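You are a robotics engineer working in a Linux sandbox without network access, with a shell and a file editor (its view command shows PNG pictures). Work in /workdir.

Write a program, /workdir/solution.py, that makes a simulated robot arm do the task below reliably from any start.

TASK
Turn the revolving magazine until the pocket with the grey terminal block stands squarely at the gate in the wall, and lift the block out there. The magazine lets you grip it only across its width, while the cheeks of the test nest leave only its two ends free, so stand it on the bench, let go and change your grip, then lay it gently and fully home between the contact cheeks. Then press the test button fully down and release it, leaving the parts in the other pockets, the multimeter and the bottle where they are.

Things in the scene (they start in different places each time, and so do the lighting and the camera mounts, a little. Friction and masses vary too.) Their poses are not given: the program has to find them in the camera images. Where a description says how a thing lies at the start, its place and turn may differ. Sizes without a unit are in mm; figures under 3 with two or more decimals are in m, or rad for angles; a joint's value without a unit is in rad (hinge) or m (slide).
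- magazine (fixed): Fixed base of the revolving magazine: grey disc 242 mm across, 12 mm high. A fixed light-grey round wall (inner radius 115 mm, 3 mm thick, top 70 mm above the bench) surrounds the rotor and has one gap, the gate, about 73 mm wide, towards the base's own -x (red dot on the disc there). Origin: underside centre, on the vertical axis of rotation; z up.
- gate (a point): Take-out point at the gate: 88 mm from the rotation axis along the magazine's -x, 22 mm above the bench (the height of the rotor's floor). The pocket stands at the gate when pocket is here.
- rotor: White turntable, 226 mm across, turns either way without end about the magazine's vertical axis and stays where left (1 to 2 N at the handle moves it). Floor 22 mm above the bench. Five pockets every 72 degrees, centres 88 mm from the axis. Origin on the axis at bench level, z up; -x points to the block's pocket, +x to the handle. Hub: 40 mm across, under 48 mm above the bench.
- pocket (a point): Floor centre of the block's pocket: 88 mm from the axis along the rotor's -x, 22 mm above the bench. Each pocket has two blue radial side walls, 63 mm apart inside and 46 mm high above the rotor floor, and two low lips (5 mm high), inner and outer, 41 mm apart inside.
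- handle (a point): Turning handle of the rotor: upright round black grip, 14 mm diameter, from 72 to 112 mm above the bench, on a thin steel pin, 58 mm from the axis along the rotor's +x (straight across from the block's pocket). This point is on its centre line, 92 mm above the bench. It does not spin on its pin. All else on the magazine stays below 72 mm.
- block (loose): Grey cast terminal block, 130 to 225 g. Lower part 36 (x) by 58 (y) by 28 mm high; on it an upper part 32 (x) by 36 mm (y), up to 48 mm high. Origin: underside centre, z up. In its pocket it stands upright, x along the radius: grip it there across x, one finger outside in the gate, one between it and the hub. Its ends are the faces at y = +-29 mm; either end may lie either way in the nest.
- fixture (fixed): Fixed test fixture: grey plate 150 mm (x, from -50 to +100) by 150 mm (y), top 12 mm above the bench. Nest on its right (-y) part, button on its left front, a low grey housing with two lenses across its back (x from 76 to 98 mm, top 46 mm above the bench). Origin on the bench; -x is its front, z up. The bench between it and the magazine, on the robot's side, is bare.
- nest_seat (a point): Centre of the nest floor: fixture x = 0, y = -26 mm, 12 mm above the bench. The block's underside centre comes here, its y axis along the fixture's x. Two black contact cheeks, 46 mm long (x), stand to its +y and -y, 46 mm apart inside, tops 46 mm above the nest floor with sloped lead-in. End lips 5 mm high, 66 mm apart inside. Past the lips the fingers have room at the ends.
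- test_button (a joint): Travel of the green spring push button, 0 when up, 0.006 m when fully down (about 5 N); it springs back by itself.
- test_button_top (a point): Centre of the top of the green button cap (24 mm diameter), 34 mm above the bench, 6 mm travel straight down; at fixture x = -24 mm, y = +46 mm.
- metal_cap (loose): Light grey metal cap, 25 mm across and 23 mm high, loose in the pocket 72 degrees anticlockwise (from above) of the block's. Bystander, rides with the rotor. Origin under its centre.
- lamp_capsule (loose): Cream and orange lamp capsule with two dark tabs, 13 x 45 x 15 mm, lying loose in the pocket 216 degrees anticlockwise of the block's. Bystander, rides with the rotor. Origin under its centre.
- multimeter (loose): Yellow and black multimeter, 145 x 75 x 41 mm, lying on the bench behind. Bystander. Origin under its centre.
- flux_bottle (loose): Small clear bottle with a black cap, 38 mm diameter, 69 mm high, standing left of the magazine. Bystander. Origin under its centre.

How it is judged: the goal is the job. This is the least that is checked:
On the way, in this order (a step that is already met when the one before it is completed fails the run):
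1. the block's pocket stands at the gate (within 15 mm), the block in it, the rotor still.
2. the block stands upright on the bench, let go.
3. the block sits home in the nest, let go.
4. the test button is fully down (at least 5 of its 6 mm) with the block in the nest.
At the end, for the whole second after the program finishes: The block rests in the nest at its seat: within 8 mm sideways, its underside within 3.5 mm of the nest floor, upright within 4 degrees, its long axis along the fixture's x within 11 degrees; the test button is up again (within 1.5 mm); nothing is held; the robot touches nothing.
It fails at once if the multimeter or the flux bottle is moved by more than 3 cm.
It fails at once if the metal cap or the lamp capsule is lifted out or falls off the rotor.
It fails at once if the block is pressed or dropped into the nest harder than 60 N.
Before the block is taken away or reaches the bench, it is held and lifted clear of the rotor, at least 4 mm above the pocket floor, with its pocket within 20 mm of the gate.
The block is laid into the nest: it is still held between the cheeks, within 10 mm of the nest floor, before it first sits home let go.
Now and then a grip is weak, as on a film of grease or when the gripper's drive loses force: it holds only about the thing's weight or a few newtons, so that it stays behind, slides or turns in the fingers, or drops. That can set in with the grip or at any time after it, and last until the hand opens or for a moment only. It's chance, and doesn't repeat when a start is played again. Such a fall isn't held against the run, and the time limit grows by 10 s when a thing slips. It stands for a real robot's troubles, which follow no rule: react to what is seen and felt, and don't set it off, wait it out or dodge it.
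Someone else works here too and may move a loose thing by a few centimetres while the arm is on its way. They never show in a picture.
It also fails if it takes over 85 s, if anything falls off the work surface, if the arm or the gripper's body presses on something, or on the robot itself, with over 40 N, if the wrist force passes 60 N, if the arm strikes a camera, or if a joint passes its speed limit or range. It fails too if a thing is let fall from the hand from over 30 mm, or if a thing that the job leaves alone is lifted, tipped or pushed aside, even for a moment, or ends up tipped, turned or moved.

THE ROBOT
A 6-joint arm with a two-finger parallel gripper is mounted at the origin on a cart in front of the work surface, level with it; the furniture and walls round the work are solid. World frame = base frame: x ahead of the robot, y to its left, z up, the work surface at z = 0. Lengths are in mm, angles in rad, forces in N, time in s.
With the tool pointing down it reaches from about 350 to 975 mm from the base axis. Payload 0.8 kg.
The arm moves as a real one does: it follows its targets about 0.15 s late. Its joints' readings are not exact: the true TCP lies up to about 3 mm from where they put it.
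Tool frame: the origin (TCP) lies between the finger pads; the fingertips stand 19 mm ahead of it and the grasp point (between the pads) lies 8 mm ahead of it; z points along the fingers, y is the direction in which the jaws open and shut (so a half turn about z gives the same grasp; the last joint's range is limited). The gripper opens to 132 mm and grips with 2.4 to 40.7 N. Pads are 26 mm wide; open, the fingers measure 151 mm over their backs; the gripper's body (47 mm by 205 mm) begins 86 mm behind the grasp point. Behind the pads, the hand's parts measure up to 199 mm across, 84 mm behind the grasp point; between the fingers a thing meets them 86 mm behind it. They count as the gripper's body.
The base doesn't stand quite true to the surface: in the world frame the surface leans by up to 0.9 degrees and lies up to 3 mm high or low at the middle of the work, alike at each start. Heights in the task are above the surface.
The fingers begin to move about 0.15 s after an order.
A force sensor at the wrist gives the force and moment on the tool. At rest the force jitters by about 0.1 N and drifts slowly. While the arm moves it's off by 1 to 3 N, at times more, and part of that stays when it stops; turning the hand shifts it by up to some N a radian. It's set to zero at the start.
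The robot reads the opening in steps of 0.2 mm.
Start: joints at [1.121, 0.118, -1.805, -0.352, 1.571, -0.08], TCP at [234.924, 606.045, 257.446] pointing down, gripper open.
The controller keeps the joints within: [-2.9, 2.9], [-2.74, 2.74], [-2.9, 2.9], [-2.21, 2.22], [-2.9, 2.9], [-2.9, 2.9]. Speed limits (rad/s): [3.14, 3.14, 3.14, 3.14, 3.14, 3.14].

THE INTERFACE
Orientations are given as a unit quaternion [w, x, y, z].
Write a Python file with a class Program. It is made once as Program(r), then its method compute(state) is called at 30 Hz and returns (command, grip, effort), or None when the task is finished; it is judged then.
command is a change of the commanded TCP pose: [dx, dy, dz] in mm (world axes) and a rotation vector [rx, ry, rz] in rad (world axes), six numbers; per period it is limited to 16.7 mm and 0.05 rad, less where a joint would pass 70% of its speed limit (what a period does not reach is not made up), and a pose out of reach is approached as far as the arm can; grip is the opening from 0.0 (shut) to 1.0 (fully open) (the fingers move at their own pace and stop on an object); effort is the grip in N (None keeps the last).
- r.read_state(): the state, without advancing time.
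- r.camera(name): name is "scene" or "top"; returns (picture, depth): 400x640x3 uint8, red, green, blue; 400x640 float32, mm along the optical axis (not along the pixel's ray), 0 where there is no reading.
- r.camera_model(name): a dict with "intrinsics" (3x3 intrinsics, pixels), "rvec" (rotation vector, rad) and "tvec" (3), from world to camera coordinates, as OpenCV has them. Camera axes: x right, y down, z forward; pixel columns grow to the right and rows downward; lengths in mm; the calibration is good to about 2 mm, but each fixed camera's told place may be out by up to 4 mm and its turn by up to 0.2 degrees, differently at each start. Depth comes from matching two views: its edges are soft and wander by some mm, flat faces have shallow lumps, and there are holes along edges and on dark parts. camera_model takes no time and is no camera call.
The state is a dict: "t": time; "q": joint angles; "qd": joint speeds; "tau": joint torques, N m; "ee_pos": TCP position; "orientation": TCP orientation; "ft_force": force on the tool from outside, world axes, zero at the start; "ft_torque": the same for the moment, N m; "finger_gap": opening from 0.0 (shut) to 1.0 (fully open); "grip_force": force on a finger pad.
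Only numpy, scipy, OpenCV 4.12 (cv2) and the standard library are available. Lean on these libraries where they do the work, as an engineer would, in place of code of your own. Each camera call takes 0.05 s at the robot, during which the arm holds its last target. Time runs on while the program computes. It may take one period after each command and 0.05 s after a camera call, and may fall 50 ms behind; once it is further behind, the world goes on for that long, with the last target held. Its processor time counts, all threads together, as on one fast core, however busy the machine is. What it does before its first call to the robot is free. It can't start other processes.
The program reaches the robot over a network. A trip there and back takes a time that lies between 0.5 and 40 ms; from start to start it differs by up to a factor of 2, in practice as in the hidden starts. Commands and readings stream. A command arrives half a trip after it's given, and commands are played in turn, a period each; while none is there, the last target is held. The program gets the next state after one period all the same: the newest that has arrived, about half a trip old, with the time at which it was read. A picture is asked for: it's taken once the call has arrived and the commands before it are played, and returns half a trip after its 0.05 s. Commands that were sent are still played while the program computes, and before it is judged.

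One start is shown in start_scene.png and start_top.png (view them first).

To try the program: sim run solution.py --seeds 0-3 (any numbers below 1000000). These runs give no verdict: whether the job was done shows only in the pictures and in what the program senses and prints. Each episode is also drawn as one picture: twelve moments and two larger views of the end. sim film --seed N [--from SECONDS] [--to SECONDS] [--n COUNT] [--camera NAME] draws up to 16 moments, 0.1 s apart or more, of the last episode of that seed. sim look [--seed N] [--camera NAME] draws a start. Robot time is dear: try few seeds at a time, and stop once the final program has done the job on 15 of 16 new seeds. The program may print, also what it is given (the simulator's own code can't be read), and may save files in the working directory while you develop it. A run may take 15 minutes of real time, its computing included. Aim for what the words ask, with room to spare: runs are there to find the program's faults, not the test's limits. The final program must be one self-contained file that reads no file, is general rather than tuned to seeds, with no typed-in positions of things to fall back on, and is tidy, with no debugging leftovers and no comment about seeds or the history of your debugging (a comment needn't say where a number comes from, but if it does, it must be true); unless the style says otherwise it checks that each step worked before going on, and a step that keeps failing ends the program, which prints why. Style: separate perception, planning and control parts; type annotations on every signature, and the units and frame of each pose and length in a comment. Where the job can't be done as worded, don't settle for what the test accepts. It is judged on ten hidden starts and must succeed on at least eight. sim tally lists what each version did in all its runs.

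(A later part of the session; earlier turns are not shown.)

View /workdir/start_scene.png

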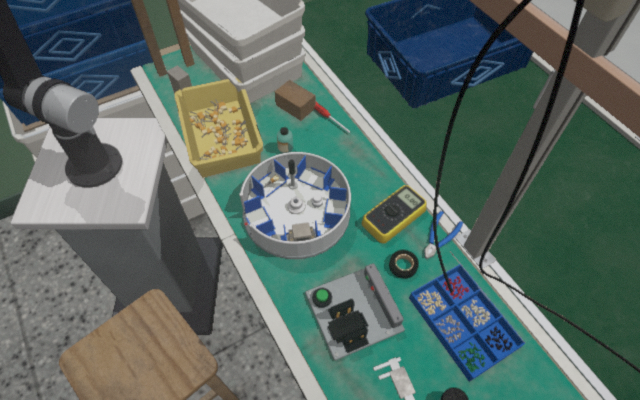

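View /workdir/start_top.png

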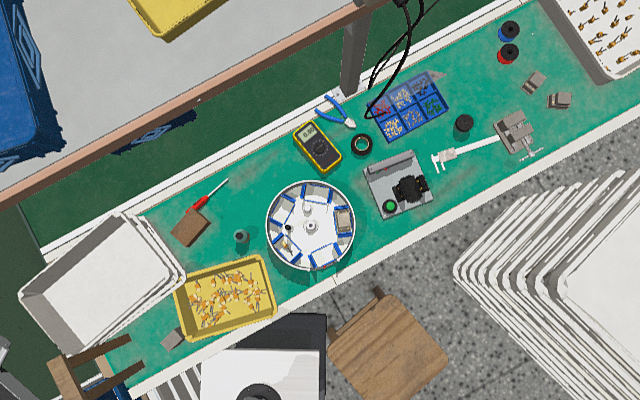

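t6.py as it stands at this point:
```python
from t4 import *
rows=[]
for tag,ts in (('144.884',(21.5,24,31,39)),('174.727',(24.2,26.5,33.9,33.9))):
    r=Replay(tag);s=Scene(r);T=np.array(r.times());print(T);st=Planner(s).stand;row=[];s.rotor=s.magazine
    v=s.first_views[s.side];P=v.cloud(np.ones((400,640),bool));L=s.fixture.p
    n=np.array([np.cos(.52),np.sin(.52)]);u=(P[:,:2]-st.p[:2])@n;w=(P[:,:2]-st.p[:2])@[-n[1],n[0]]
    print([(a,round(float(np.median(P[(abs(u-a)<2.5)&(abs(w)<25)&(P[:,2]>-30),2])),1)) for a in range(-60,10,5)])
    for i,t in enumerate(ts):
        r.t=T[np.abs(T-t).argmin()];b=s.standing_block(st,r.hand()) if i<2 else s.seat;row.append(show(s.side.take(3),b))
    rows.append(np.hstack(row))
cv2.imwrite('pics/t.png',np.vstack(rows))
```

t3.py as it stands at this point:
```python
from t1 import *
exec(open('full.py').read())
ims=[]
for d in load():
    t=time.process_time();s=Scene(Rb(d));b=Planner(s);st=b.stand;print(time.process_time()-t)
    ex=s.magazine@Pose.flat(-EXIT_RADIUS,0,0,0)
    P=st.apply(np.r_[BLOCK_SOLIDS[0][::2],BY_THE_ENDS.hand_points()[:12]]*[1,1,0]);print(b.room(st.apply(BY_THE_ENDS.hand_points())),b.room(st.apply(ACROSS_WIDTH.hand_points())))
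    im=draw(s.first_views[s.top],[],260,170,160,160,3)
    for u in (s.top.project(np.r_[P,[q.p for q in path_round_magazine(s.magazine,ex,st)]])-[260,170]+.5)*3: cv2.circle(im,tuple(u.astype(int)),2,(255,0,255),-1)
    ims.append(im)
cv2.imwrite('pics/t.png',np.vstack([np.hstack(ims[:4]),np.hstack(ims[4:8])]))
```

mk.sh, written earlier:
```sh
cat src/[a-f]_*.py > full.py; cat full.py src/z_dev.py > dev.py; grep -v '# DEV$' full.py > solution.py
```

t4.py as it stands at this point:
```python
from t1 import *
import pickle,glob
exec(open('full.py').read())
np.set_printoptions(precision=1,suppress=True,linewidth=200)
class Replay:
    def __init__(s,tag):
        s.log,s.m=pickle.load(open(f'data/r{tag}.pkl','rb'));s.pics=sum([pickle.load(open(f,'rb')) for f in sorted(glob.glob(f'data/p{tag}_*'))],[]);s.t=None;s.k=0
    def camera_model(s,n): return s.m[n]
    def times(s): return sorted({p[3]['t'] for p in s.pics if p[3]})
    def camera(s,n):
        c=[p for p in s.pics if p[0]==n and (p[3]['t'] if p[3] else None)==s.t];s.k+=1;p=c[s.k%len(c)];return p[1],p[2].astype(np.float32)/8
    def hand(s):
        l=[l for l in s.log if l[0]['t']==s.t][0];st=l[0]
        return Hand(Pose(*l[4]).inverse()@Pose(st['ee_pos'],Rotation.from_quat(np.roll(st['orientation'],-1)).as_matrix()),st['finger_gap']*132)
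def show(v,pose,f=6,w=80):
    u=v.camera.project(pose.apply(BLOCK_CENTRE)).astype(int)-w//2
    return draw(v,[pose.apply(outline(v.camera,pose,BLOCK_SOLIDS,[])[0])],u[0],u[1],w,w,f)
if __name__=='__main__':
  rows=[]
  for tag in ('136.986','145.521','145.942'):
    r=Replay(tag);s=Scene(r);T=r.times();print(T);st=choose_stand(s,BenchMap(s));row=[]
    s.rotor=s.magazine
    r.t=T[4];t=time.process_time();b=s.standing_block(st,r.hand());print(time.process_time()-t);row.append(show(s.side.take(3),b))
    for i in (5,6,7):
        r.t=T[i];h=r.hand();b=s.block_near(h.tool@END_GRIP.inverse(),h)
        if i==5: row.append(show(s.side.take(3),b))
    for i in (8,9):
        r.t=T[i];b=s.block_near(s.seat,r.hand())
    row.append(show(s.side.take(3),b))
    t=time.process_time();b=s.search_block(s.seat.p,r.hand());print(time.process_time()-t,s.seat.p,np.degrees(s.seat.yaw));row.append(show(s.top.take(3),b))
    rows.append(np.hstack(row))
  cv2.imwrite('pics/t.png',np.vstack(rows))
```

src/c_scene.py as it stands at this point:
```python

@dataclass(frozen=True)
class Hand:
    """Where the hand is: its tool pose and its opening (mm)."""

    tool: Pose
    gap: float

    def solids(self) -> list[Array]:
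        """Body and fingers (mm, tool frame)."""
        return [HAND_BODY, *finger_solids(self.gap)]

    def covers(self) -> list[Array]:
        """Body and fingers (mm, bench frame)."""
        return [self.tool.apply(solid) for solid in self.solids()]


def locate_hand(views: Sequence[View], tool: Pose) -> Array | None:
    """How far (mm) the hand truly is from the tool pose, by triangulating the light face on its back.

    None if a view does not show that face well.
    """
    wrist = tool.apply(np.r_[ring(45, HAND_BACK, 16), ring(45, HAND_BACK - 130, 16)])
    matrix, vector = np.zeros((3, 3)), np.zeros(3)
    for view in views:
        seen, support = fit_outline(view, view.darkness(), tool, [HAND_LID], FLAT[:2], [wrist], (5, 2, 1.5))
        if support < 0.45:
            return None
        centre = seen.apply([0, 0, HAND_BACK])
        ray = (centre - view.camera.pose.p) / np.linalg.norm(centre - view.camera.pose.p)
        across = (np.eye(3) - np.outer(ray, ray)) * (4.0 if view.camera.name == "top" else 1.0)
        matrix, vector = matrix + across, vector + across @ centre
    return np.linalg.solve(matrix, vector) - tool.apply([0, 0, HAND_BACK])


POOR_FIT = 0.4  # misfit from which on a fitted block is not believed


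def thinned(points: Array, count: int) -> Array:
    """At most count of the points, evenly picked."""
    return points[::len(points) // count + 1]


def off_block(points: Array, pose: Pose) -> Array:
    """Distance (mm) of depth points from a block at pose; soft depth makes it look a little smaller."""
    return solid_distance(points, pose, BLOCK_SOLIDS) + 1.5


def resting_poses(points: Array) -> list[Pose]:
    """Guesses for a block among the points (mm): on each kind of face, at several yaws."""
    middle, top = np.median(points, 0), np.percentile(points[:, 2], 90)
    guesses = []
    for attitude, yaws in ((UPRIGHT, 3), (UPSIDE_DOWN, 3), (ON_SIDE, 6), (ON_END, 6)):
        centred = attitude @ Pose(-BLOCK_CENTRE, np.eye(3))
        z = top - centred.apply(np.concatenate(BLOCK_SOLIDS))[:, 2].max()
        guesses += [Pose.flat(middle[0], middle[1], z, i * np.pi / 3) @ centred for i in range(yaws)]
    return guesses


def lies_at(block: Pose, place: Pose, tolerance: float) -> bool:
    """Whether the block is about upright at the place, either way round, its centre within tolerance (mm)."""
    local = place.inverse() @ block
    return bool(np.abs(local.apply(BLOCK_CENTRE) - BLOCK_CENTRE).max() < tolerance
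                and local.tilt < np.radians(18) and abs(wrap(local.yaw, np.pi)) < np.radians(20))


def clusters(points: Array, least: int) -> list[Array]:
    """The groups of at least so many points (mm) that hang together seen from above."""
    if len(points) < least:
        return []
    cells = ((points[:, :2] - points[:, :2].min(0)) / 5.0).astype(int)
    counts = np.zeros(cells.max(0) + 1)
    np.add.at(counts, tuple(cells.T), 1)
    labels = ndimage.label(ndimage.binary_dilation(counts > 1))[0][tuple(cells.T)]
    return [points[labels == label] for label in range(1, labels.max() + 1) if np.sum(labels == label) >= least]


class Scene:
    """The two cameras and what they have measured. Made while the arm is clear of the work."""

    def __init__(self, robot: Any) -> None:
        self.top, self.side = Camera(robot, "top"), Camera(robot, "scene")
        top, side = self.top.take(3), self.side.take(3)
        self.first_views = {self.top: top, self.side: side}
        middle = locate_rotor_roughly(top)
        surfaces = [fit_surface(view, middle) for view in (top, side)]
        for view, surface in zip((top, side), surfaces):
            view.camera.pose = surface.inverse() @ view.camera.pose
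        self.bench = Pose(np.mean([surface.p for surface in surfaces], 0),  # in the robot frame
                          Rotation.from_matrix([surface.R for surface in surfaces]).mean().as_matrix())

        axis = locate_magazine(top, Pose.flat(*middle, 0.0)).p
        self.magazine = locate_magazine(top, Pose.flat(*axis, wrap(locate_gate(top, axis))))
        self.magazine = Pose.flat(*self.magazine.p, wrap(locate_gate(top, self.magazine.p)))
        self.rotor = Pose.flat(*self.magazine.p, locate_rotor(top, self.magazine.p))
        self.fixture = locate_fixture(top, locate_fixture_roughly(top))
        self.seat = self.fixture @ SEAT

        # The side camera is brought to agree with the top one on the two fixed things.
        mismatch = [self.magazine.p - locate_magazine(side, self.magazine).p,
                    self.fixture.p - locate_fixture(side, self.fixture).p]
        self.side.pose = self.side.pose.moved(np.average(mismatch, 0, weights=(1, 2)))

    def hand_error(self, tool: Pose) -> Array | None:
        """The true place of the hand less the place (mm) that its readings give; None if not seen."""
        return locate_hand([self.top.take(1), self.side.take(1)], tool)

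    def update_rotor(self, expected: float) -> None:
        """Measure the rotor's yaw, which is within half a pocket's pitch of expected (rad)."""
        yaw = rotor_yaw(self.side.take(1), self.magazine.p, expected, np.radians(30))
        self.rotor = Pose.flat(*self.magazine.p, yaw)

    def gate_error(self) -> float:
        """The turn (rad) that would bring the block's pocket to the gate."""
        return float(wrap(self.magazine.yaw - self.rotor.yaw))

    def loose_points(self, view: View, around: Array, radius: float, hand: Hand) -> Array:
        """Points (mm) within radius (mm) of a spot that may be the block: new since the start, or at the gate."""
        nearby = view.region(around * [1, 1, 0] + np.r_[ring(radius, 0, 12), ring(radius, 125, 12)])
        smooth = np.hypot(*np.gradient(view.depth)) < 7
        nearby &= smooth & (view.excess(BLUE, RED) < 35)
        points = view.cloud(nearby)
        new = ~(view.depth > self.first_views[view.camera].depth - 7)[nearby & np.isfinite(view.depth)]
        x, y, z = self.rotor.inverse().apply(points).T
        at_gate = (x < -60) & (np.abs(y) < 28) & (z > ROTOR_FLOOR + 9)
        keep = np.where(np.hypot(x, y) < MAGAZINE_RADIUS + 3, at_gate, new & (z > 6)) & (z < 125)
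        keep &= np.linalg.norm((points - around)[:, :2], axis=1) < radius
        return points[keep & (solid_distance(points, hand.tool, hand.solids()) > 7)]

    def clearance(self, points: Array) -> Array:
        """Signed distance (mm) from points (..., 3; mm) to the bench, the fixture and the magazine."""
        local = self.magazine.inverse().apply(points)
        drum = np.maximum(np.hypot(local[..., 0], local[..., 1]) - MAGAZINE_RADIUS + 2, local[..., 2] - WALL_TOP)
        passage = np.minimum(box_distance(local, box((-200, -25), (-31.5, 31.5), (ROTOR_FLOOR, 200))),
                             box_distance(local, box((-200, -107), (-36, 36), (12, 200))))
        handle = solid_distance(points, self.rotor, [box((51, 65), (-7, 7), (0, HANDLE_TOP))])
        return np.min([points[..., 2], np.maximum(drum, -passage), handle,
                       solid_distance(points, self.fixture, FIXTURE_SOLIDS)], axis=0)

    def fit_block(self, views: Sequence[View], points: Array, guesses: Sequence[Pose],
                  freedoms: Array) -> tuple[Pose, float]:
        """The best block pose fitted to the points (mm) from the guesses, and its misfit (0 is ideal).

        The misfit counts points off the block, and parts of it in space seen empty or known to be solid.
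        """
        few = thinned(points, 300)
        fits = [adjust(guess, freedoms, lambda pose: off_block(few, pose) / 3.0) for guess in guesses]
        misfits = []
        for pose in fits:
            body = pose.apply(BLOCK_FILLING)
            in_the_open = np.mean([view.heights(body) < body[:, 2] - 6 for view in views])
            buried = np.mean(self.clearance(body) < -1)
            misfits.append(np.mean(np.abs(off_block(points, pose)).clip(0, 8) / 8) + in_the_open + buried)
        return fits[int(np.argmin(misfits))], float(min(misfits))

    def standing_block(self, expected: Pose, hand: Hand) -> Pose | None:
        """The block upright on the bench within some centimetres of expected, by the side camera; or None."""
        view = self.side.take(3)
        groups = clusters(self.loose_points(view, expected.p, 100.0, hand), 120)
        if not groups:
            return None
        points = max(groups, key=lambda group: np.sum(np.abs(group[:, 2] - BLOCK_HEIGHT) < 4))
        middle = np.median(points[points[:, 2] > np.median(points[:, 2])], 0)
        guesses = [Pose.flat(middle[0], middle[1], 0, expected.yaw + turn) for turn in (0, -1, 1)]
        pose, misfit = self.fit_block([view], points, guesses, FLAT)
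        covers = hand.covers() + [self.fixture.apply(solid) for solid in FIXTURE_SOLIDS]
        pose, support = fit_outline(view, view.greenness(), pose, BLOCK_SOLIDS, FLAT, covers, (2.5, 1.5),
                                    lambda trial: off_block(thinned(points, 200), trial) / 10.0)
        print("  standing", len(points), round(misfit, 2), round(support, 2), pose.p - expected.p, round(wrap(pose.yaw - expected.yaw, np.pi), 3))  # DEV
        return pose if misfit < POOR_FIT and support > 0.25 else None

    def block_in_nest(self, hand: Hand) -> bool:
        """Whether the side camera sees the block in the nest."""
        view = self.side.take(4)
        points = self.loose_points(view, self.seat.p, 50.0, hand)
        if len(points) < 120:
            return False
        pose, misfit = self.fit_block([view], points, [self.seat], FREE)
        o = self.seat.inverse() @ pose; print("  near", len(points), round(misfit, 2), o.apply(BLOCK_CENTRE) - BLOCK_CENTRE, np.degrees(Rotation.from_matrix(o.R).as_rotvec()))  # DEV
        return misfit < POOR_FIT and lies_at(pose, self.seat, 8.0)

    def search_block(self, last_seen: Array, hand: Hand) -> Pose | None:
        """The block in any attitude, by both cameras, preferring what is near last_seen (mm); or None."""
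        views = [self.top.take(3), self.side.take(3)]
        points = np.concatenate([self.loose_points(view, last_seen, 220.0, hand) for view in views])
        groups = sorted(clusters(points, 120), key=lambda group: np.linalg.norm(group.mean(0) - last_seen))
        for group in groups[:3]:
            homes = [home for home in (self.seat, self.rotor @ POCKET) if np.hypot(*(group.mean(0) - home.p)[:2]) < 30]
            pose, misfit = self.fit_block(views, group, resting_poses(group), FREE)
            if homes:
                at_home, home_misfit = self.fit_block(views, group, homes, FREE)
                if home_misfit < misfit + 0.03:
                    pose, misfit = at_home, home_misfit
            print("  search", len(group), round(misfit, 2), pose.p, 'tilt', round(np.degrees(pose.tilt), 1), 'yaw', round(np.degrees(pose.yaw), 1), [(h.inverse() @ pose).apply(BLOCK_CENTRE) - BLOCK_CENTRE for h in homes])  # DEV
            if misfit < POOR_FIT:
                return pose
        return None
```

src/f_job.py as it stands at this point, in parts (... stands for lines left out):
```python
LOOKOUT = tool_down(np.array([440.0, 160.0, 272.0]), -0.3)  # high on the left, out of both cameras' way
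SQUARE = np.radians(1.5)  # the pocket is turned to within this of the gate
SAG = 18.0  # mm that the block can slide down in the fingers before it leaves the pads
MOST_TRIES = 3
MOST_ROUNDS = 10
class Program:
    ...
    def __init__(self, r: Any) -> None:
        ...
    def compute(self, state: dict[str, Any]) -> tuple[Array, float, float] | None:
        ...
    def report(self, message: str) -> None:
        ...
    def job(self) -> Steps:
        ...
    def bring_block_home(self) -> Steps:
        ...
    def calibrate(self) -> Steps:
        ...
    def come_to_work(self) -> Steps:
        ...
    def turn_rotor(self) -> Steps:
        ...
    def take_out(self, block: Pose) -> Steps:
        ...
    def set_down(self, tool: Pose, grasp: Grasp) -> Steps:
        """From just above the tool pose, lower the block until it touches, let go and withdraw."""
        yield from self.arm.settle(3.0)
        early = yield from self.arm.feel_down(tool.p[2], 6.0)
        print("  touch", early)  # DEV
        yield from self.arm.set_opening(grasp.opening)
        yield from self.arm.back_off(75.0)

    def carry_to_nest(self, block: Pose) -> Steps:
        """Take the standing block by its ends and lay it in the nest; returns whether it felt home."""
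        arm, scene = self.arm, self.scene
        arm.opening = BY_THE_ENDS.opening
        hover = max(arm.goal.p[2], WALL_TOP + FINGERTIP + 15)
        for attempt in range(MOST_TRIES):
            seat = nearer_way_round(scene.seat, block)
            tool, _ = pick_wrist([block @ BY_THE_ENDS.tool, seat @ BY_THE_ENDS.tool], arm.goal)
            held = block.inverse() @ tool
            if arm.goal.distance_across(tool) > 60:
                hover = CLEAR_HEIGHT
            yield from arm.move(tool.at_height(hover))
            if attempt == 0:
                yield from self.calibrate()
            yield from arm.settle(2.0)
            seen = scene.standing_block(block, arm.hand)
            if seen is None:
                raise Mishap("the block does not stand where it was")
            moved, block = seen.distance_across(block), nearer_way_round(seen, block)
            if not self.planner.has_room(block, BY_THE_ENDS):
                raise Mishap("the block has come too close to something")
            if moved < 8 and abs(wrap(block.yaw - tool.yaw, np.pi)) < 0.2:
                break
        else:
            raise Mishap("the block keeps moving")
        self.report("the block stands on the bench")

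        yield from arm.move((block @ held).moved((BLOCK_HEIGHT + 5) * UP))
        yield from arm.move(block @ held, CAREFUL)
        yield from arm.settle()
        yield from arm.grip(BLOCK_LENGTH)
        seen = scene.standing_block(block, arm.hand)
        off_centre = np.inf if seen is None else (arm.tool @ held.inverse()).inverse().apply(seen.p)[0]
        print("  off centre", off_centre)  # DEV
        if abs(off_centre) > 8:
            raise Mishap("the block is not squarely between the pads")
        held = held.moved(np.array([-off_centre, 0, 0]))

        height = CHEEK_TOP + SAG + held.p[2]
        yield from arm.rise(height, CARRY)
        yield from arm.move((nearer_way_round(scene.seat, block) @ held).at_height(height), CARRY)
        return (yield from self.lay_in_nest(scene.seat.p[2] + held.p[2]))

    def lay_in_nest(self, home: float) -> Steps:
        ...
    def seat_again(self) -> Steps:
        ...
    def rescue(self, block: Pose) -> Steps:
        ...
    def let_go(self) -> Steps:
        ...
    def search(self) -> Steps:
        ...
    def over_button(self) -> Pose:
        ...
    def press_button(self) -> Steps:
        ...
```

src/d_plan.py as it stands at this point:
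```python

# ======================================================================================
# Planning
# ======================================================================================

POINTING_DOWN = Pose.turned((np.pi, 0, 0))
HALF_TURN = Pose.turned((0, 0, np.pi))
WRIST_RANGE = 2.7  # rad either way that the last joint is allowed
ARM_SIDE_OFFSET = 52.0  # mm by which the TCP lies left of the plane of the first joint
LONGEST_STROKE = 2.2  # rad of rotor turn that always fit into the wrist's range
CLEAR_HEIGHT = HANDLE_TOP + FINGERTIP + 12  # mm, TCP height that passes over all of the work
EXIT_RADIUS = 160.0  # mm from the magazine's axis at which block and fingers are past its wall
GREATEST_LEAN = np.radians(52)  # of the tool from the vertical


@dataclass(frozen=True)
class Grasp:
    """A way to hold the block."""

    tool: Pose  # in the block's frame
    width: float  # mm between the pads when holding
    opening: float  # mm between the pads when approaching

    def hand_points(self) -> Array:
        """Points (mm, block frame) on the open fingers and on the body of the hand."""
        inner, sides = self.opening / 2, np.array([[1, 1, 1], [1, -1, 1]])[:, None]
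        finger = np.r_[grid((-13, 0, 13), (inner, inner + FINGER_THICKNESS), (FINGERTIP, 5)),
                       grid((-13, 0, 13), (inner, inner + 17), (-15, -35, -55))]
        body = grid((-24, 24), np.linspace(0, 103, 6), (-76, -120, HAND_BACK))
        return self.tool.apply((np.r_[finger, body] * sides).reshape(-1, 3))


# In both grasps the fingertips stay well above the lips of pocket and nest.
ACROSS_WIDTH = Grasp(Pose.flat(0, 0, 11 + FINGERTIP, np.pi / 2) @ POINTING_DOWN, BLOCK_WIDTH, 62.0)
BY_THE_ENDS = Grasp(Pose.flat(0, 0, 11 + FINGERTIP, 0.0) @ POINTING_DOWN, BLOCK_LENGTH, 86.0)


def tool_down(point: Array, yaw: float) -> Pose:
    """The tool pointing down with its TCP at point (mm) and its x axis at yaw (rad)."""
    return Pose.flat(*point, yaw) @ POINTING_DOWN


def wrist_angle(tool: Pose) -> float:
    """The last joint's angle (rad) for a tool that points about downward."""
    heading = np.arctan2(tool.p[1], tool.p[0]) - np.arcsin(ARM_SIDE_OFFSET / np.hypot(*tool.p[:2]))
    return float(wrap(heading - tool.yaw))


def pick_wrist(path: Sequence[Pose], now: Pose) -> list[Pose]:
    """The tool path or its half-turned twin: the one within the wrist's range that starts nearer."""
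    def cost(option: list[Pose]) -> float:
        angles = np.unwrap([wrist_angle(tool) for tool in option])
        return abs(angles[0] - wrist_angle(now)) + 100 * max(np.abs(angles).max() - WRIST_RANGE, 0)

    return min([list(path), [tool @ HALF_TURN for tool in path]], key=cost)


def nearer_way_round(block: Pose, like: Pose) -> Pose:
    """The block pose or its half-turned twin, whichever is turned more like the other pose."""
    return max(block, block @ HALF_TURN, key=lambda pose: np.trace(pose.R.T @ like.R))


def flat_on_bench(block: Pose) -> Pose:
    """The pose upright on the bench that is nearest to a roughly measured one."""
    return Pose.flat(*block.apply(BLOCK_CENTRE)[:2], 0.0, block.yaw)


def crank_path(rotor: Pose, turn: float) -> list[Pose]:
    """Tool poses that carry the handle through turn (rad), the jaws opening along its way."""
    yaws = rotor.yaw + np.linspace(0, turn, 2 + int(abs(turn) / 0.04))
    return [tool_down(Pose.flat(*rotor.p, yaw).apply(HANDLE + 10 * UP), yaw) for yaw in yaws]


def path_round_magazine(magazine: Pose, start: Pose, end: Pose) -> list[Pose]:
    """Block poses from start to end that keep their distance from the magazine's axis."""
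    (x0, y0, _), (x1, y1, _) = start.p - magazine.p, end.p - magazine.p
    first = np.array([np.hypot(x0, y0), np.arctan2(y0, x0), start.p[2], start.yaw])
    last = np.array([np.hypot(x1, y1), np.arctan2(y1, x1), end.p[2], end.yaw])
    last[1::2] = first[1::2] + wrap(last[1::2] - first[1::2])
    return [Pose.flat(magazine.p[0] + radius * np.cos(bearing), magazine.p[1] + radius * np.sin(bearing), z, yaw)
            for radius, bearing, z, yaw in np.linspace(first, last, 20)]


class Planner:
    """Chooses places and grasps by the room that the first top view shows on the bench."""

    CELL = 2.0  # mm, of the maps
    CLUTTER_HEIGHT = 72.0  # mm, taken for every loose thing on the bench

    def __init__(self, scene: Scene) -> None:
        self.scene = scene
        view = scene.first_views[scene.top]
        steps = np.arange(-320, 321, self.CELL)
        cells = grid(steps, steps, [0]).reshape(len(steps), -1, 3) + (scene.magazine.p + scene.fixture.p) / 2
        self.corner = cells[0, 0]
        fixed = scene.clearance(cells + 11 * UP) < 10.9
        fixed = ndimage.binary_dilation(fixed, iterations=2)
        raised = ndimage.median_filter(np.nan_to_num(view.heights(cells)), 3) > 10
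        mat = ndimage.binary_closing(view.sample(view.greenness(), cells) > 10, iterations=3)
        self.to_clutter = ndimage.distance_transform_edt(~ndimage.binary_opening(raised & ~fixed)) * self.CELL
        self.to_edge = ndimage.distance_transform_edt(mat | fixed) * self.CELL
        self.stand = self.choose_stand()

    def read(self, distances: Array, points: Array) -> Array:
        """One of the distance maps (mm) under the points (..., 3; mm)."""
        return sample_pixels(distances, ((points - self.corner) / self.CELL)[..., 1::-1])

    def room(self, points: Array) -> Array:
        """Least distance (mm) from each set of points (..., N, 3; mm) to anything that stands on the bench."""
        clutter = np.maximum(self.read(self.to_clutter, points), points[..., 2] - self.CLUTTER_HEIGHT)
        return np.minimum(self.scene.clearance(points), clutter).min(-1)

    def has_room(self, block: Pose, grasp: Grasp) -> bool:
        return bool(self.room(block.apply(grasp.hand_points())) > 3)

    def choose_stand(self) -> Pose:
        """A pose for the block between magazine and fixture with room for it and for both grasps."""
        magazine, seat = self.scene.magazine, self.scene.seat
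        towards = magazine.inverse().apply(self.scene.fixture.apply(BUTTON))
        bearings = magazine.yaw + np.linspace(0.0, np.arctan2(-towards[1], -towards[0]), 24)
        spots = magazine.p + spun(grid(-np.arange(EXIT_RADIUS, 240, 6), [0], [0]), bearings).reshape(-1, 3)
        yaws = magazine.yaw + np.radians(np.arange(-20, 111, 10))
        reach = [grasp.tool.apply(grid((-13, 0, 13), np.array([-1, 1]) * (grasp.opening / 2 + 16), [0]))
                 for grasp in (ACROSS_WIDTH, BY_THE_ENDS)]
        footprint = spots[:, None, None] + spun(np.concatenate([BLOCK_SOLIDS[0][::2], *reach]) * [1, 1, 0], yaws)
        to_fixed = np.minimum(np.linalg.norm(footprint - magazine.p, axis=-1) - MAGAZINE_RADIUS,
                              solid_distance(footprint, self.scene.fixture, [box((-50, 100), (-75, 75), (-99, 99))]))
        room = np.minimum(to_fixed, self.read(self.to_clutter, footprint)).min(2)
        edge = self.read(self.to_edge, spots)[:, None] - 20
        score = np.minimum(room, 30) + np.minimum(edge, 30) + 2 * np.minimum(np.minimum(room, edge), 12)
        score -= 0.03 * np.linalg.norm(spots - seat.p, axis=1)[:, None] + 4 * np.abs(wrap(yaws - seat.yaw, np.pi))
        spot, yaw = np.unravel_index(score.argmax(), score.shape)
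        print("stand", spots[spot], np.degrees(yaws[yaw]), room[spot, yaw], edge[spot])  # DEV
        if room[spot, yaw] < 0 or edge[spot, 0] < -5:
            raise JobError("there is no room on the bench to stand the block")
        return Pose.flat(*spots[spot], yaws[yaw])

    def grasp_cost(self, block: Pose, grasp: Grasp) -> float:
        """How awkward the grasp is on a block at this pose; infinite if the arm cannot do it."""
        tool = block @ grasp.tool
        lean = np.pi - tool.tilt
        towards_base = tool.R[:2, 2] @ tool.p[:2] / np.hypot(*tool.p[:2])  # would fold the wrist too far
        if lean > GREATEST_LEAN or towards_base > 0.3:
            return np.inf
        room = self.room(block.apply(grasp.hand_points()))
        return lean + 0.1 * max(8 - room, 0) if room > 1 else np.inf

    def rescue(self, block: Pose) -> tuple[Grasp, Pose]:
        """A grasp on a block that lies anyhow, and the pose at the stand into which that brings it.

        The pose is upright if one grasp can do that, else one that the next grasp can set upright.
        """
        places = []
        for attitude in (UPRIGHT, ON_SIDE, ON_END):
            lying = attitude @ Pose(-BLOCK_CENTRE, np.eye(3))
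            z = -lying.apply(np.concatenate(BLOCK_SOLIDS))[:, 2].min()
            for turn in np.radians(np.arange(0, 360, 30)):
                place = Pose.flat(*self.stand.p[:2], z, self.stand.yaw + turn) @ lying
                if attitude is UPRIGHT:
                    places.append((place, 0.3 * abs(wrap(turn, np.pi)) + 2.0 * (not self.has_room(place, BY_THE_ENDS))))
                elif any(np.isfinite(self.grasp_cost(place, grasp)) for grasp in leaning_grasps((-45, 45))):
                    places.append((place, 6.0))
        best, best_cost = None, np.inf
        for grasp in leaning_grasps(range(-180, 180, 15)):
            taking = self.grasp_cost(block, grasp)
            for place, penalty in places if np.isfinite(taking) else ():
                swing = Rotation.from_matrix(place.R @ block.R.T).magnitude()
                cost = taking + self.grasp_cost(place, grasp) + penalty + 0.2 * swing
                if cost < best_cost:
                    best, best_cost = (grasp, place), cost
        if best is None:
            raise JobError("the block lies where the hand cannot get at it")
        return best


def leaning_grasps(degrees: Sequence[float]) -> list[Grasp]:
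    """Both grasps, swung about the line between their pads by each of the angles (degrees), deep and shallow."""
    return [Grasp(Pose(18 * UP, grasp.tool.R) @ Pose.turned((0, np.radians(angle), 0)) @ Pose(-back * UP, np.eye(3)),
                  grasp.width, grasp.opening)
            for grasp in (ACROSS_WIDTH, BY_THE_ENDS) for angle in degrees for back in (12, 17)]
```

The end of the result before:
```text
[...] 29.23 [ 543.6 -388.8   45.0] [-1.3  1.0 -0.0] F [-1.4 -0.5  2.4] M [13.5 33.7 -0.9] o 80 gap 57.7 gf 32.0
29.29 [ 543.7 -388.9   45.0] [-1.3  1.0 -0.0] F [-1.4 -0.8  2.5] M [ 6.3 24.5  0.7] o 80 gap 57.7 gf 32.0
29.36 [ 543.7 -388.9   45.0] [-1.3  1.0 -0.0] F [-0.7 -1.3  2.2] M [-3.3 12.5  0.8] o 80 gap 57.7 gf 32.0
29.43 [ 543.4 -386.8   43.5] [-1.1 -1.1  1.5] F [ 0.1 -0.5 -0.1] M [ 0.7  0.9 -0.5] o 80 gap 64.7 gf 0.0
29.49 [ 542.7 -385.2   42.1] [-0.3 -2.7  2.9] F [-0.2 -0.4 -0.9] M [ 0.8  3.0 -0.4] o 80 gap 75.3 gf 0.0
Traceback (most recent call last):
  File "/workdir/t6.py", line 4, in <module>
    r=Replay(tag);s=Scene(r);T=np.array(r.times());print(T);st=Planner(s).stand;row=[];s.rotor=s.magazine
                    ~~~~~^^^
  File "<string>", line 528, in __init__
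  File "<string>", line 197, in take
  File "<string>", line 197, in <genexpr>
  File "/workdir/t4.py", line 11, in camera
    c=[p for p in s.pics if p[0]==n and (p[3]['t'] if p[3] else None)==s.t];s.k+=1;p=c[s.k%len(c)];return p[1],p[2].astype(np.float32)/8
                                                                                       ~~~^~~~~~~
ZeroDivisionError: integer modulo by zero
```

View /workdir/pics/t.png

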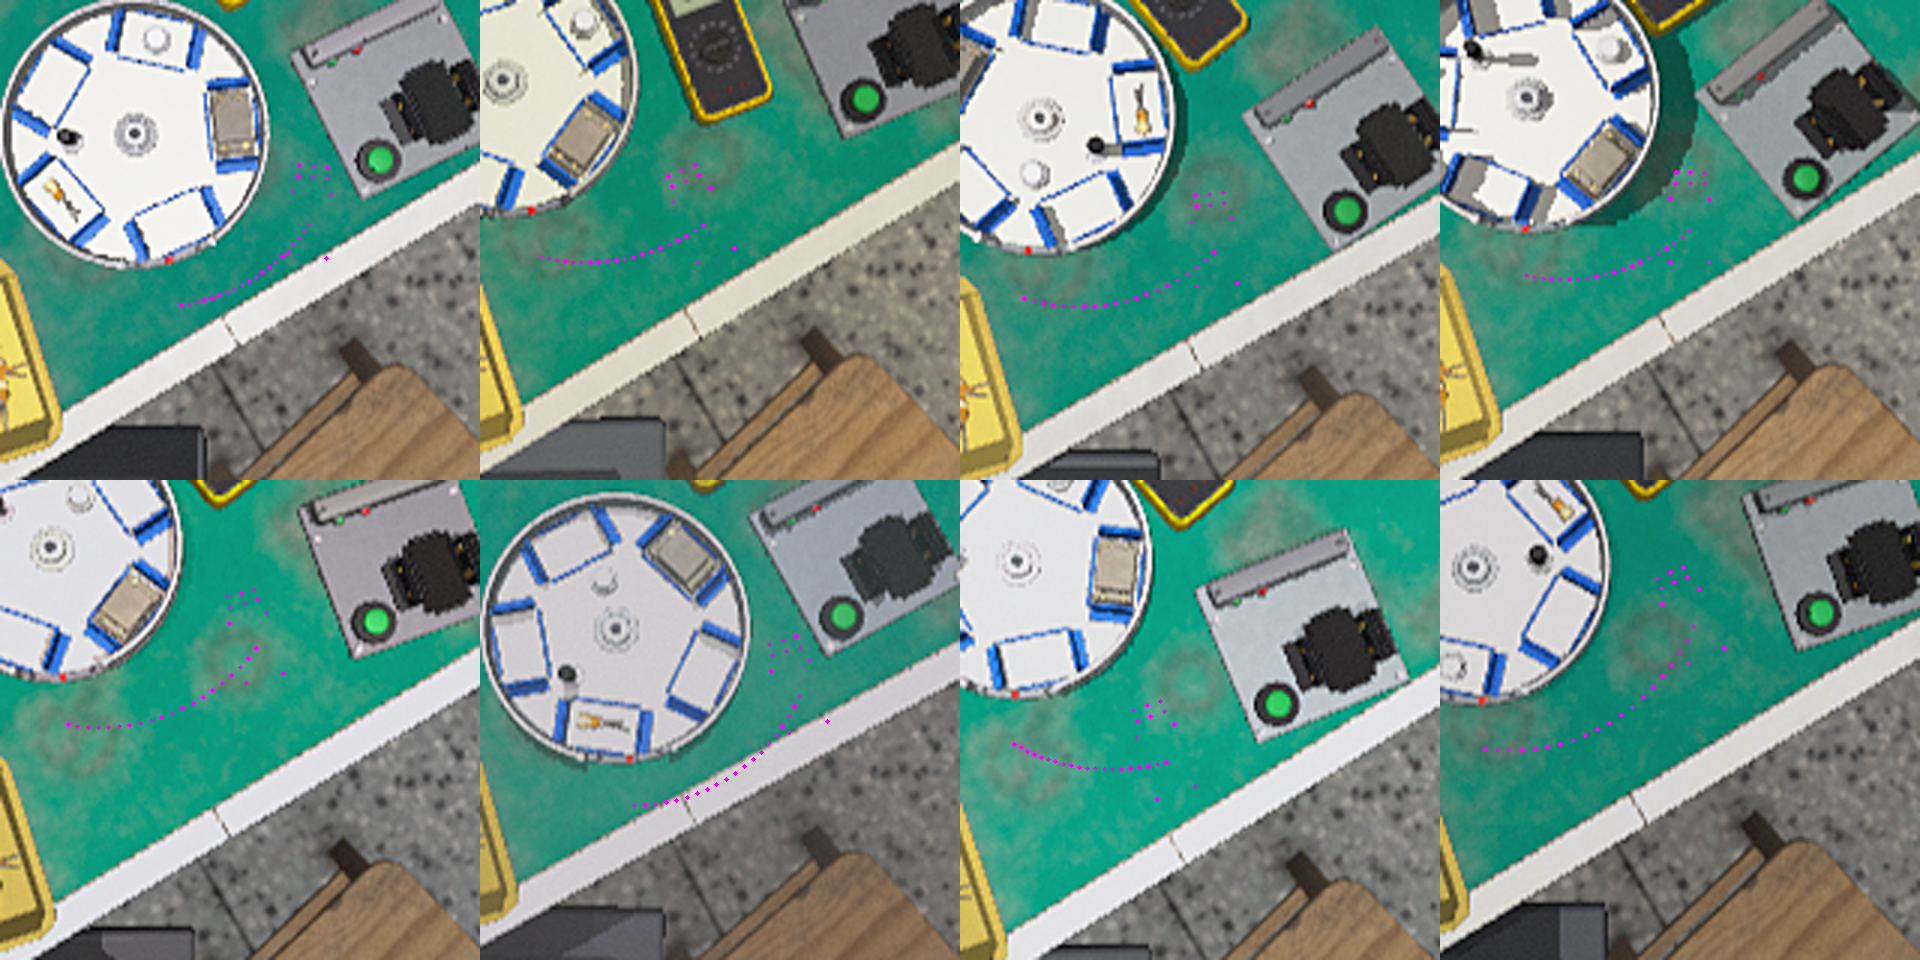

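```bash
cd /workdir; sed -i 's/;s.t=None;s.k=0/;s.t=s.times()[0];s.k=0/' t4.py; python3 t6.py
```

View /workdir/pics/t.png

```text
[ 0.   3.6  9.  12.1 21.7 24.2 31.3 39.1]
stand [ 435.4 -274.1    0. ] 84.48134796253493 8.721424803651217 [10.8]
[(-60, -9.9), (-55, -0.1), (-50, -0.2), (-45, 0.0), (-40, 0.4), (-35, -0.1), (-30, 0.5), (-25, 0.9), (-20, 0.6), (-15, -0.1), (-10, 0.3), (-5, -0.3), (0, 0.3), (5, 0.5)]
  standing 481 0.18 0.58 [ 3.6 -1.4  0. ] -0.02
  standing 359 0.16 0.62 [ 4.7 -4.8  0. ] -0.112
[ 0.   4.   9.8 10.4 11.1 14.2 24.4 26.8 34. ]
stand [ 446.2 -298.2    0. ] 107.32802220000464 11.961764902621212 [6.5]
[(-60, nan), (-55, -6.9), (-50, 0.2), (-45, 1.3), (-40, 0.6), (-35, 0.8), (-30, -0.6), (-25, -1.2), (-20, -1.0), (-15, -1.3), (-10, -1.1), (-5, -1.0), (0, -0.7), (5, -0.8)]
  standing 552 0.17 0.65 [ 3.6 -1.8  0. ] -0.012
  standing 414 0.13 0.87 [ 4.  -1.6  0. ] -0.013
numpy/_core/fromnumeric.py:3860: RuntimeWarning: Mean of empty slice.
  return _methods._mean(a, axis=axis, dtype=dtype,
numpy/_core/_methods.py:144: RuntimeWarning: invalid value encountered in scalar divide
  ret = ret.dtype.type(ret / rcount)
```

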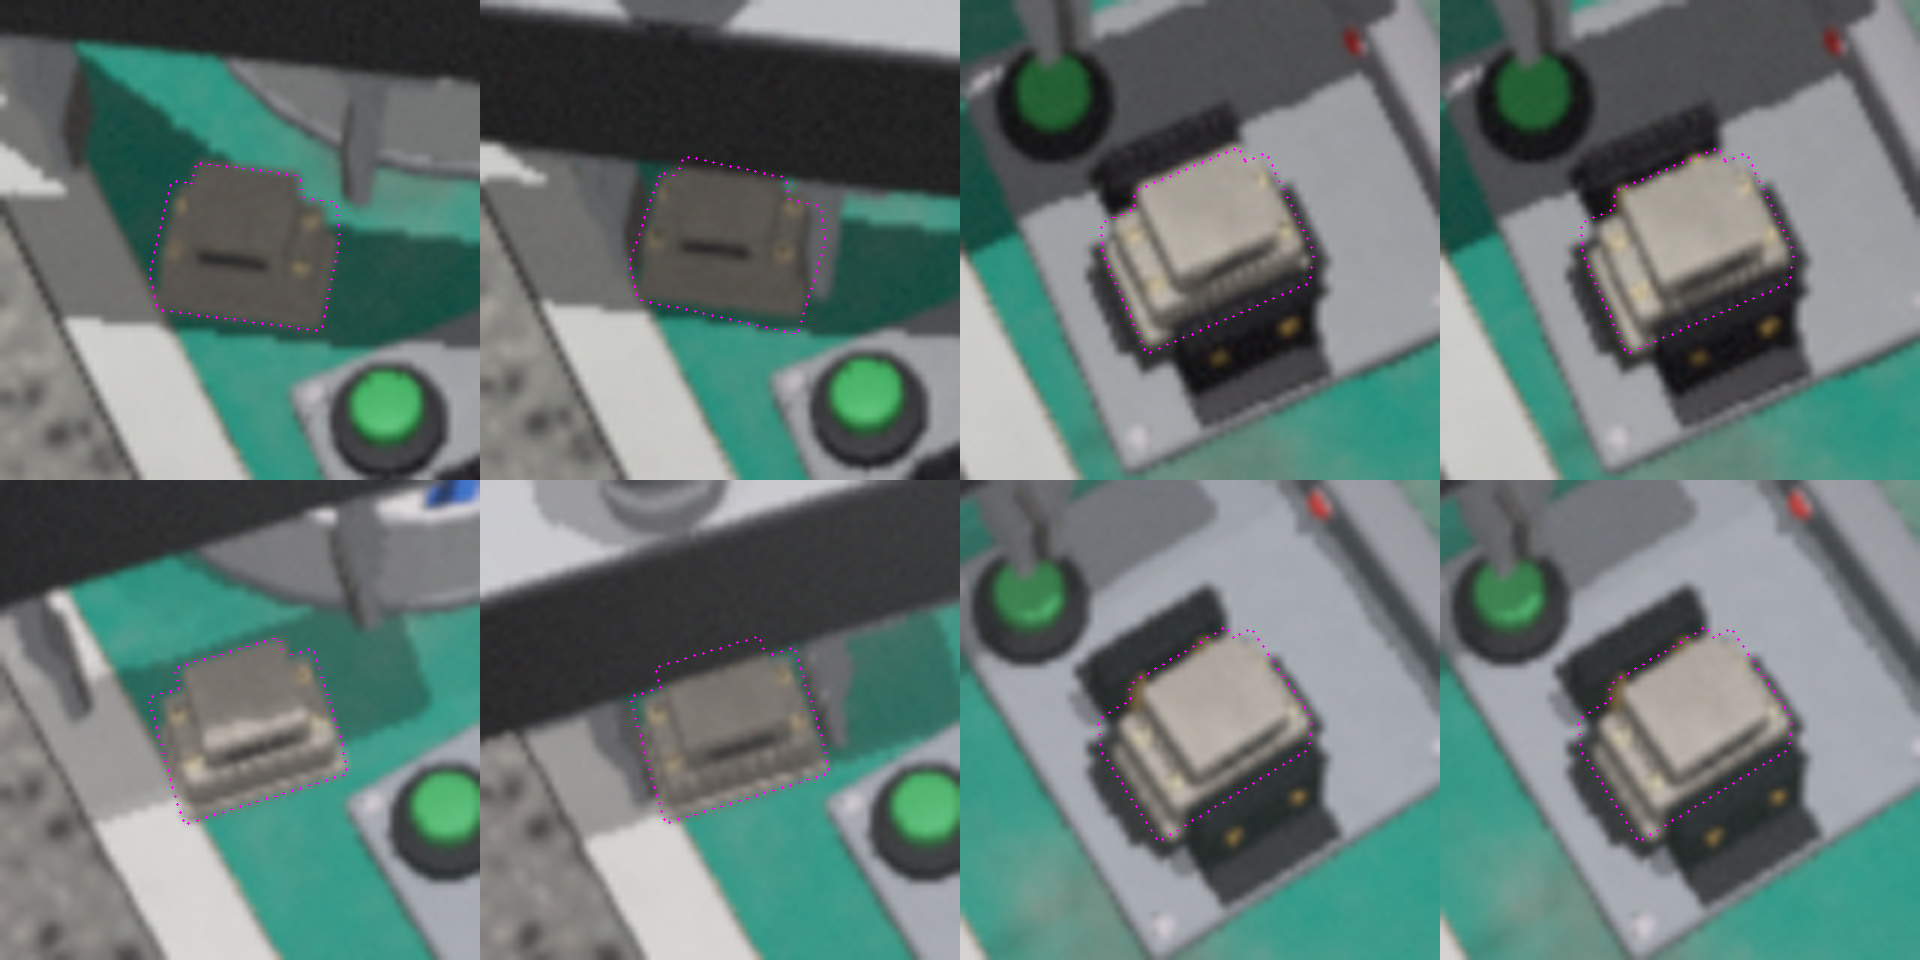

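```bash
cd /workdir; python3 - <<'E'
s=open('src/c_scene.py').read()
a=s.index("        covers = hand.covers() + [self.fixture");b=s.index("        print(\"  standing\"")
s=s[:a]+"        pose, support = self.sharpen_block(view, points, pose, FLAT, hand)\n"+s[b:]
s=s.replace('''    def standing_block(''','''    def sharpen_block(self, view: View, points: Array, pose: Pose, freedoms: Array, hand: Hand) -> tuple[Pose, float]:
        """A block pose refined on its outline against the mat, and the share of the outline that fits."""
        covers = hand.covers() + [self.fixture.apply(solid) for solid in FIXTURE_SOLIDS]
        return fit_outline(view, view.greenness(), pose, BLOCK_SOLIDS, freedoms, covers, (2.5, 1.5),
                           lambda trial: off_block(thinned(points, 200), trial) / 10.0)

    def standing_block(''')
s=s.replace('''    def block_in_nest(''','''    def offset_in_hand(self, expected: Pose, hand: Hand) -> float:
        """How far (mm) the block, held by its ends on the bench, is from expected along the pads."""
        view = self.side.take(3)
        points = self.loose_points(view, expected.p, 50.0, hand)
        if len(points) < 80:
            return np.inf
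        along = np.r_[expected.R[:, 0], 0, 0, 0][None]
        pose, _ = self.fit_block([view], points, [expected], along)
        pose, _ = self.sharpen_block(view, points, pose, along, hand)
        return pose.distance_across(expected)

    def block_in_nest(''')
open('src/c_scene.py','w').write(s)
s=open('src/f_job.py').read()
a=s.index("        seen = scene.standing_block(block, arm.hand)\n        off_centre");b=s.index("        height = CHEEK_TOP + SAG")
s=s[:a]+'''        offset = scene.offset_in_hand(arm.tool @ held.inverse(), arm.hand)
        print("  off centre", offset)  # DEV
        if offset > 5:
            raise Mishap("the block is not squarely between the pads")

'''+s[b:]
s=s.replace("self.arm.set_opening(grasp.opening)","self.arm.set_opening(grasp.width + 20)")
open('src/f_job.py','w').write(s)
s=open('src/d_plan.py').read()
a=s.index("        yaws = magazine.yaw + np.radians(np.arange(-20");b=s.index("        return Pose.flat(*spots[spot]")
s=s[:a]+'''        yaws = magazine.yaw + np.radians(np.arange(-20, 121, 10))
        corners = BLOCK_SOLIDS[0][::2]
        fingers = grid((-42,  42), (-13, 0, 13), [0]), grid((-13, 0, 13), (-57, 57), [0])  # their backs, when open
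        footprint = spots[:, None, None] + spun(np.concatenate([corners, *fingers]), yaws)
        to_fixed = np.minimum(np.linalg.norm(footprint - magazine.p, axis=-1) - MAGAZINE_RADIUS + 2,
                              solid_distance(footprint, self.scene.fixture, [box((-50, 100), (-75, 75), (-99, 99))]))
        room = np.minimum(to_fixed, self.read(self.to_clutter, footprint)).min(2)
        edge = self.read(self.to_edge, footprint[:, :, :len(corners)]).min(2)
        score = np.minimum(room, 30) + np.minimum(edge, 30) + 4 * np.minimum(np.minimum(room, edge + 3), 12)
        score -= 0.03 * np.linalg.norm(spots - seat.p, axis=1)[:, None] + 4 * np.abs(wrap(yaws - seat.yaw, np.pi))
        score[(room < 2) | (self.read(self.to_edge, spots)[:, None] < 15)] = -np.inf
        spot, yaw = np.unravel_index(score.argmax(), score.shape)
        print("stand", spots[spot], np.degrees(yaws[yaw]), room[spot, yaw], edge[spot, yaw])  # DEV
        if np.isinf(score[spot, yaw]):
            raise JobError("there is no room on the bench to stand the block")
'''.replace("-42,  42","-42, 42")+s[b:]
s=s.replace("np.arctan2(-towards[1], -towards[0]), 24)","np.arctan2(-towards[1], -towards[0]), 36)").replace("np.arange(EXIT_RADIUS, 240, 6)","np.arange(EXIT_RADIUS, 230, 4)")
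open('src/d_plan.py','w').write(s)
E
sh mk.sh; python3 t3.py; cat > t7.py <<'E'
from t4 import *
for tag in ('144.884','174.727','142.932','168.697'):
    r=Replay(tag);s=Scene(r);T=r.times();s.rotor=s.magazine
    r.t=[t for t in T if 23.5<t<28 and (setattr(r,'t',t) or r.hand().gap<60)][0];h=r.hand();e=h.tool@BY_THE_ENDS.tool.inverse()
    print([round(s.offset_in_hand(e@Pose.flat(d,0,0,0),h),1) for d in (0,4,-4,8,-8,15,-15,25,-25)])
E
python3 t7.py
```

View /workdir/pics/t.png

```text
stand [ 426.3 -261.9    0. ] 34.48505875452781 9.27120611226352 8.401808148304566
0.505010891
10.999999999999993 3.929898802446729
stand [ 430.7 -198.4    0. ] 110.6836078772633 33.25593189497636 30.71404184067574
0.5361060530000001
10.999999999999993 10.999999999999996
stand [ 448.8 -219.8    0. ] 94.99511901915658 30.92610855852854 31.360807997260647
0.5153428080000002
10.999999999999993 10.999999999999996
stand [ 431.6 -216.3    0. ] 27.79307637823343 25.164746083573647 32.15070281884443
0.5382173130000001
10.999999999999991 10.999999999999995
stand [ 504.9 -235.1    0. ] 104.19817252463386 29.985939823155036 76.6719839316319
0.48702275299999975
10.999999999999993 10.999999999999996
stand [ 441.9 -290.4    0. ] 27.33608892969972 7.4228550799406605 7.1773344807905115
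0.486725442
7.225448582039775 10.643181970606264
stand [ 429.2 -189.6    0. ] 106.89860045439517 30.5839914891194 36.44279908603809
0.5093277970000001
10.999999999999993 10.999999999999996
stand [ 502.8 -254.9    0. ] 112.24242789631292 30.61358212677709 63.473609445447586
0.4764580039999995
10.999999999999993 10.999999999999996
[4.2, 0.2, 8.2, 3.8, 12.2, 10.8, 19.2, 0.6, 29.2]
[0.2, 4.2, 3.8, 8.2, 7.8, 15.2, 14.8, 25.2, 24.8]
[0.9, 4.9, 3.1, 8.9, 7.1, 15.9, 14.1, 25.9, 24.1]
[0.3, 3.7, 4.3, 7.7, 8.3, 14.7, 15.3, 24.7, 25.3]
```

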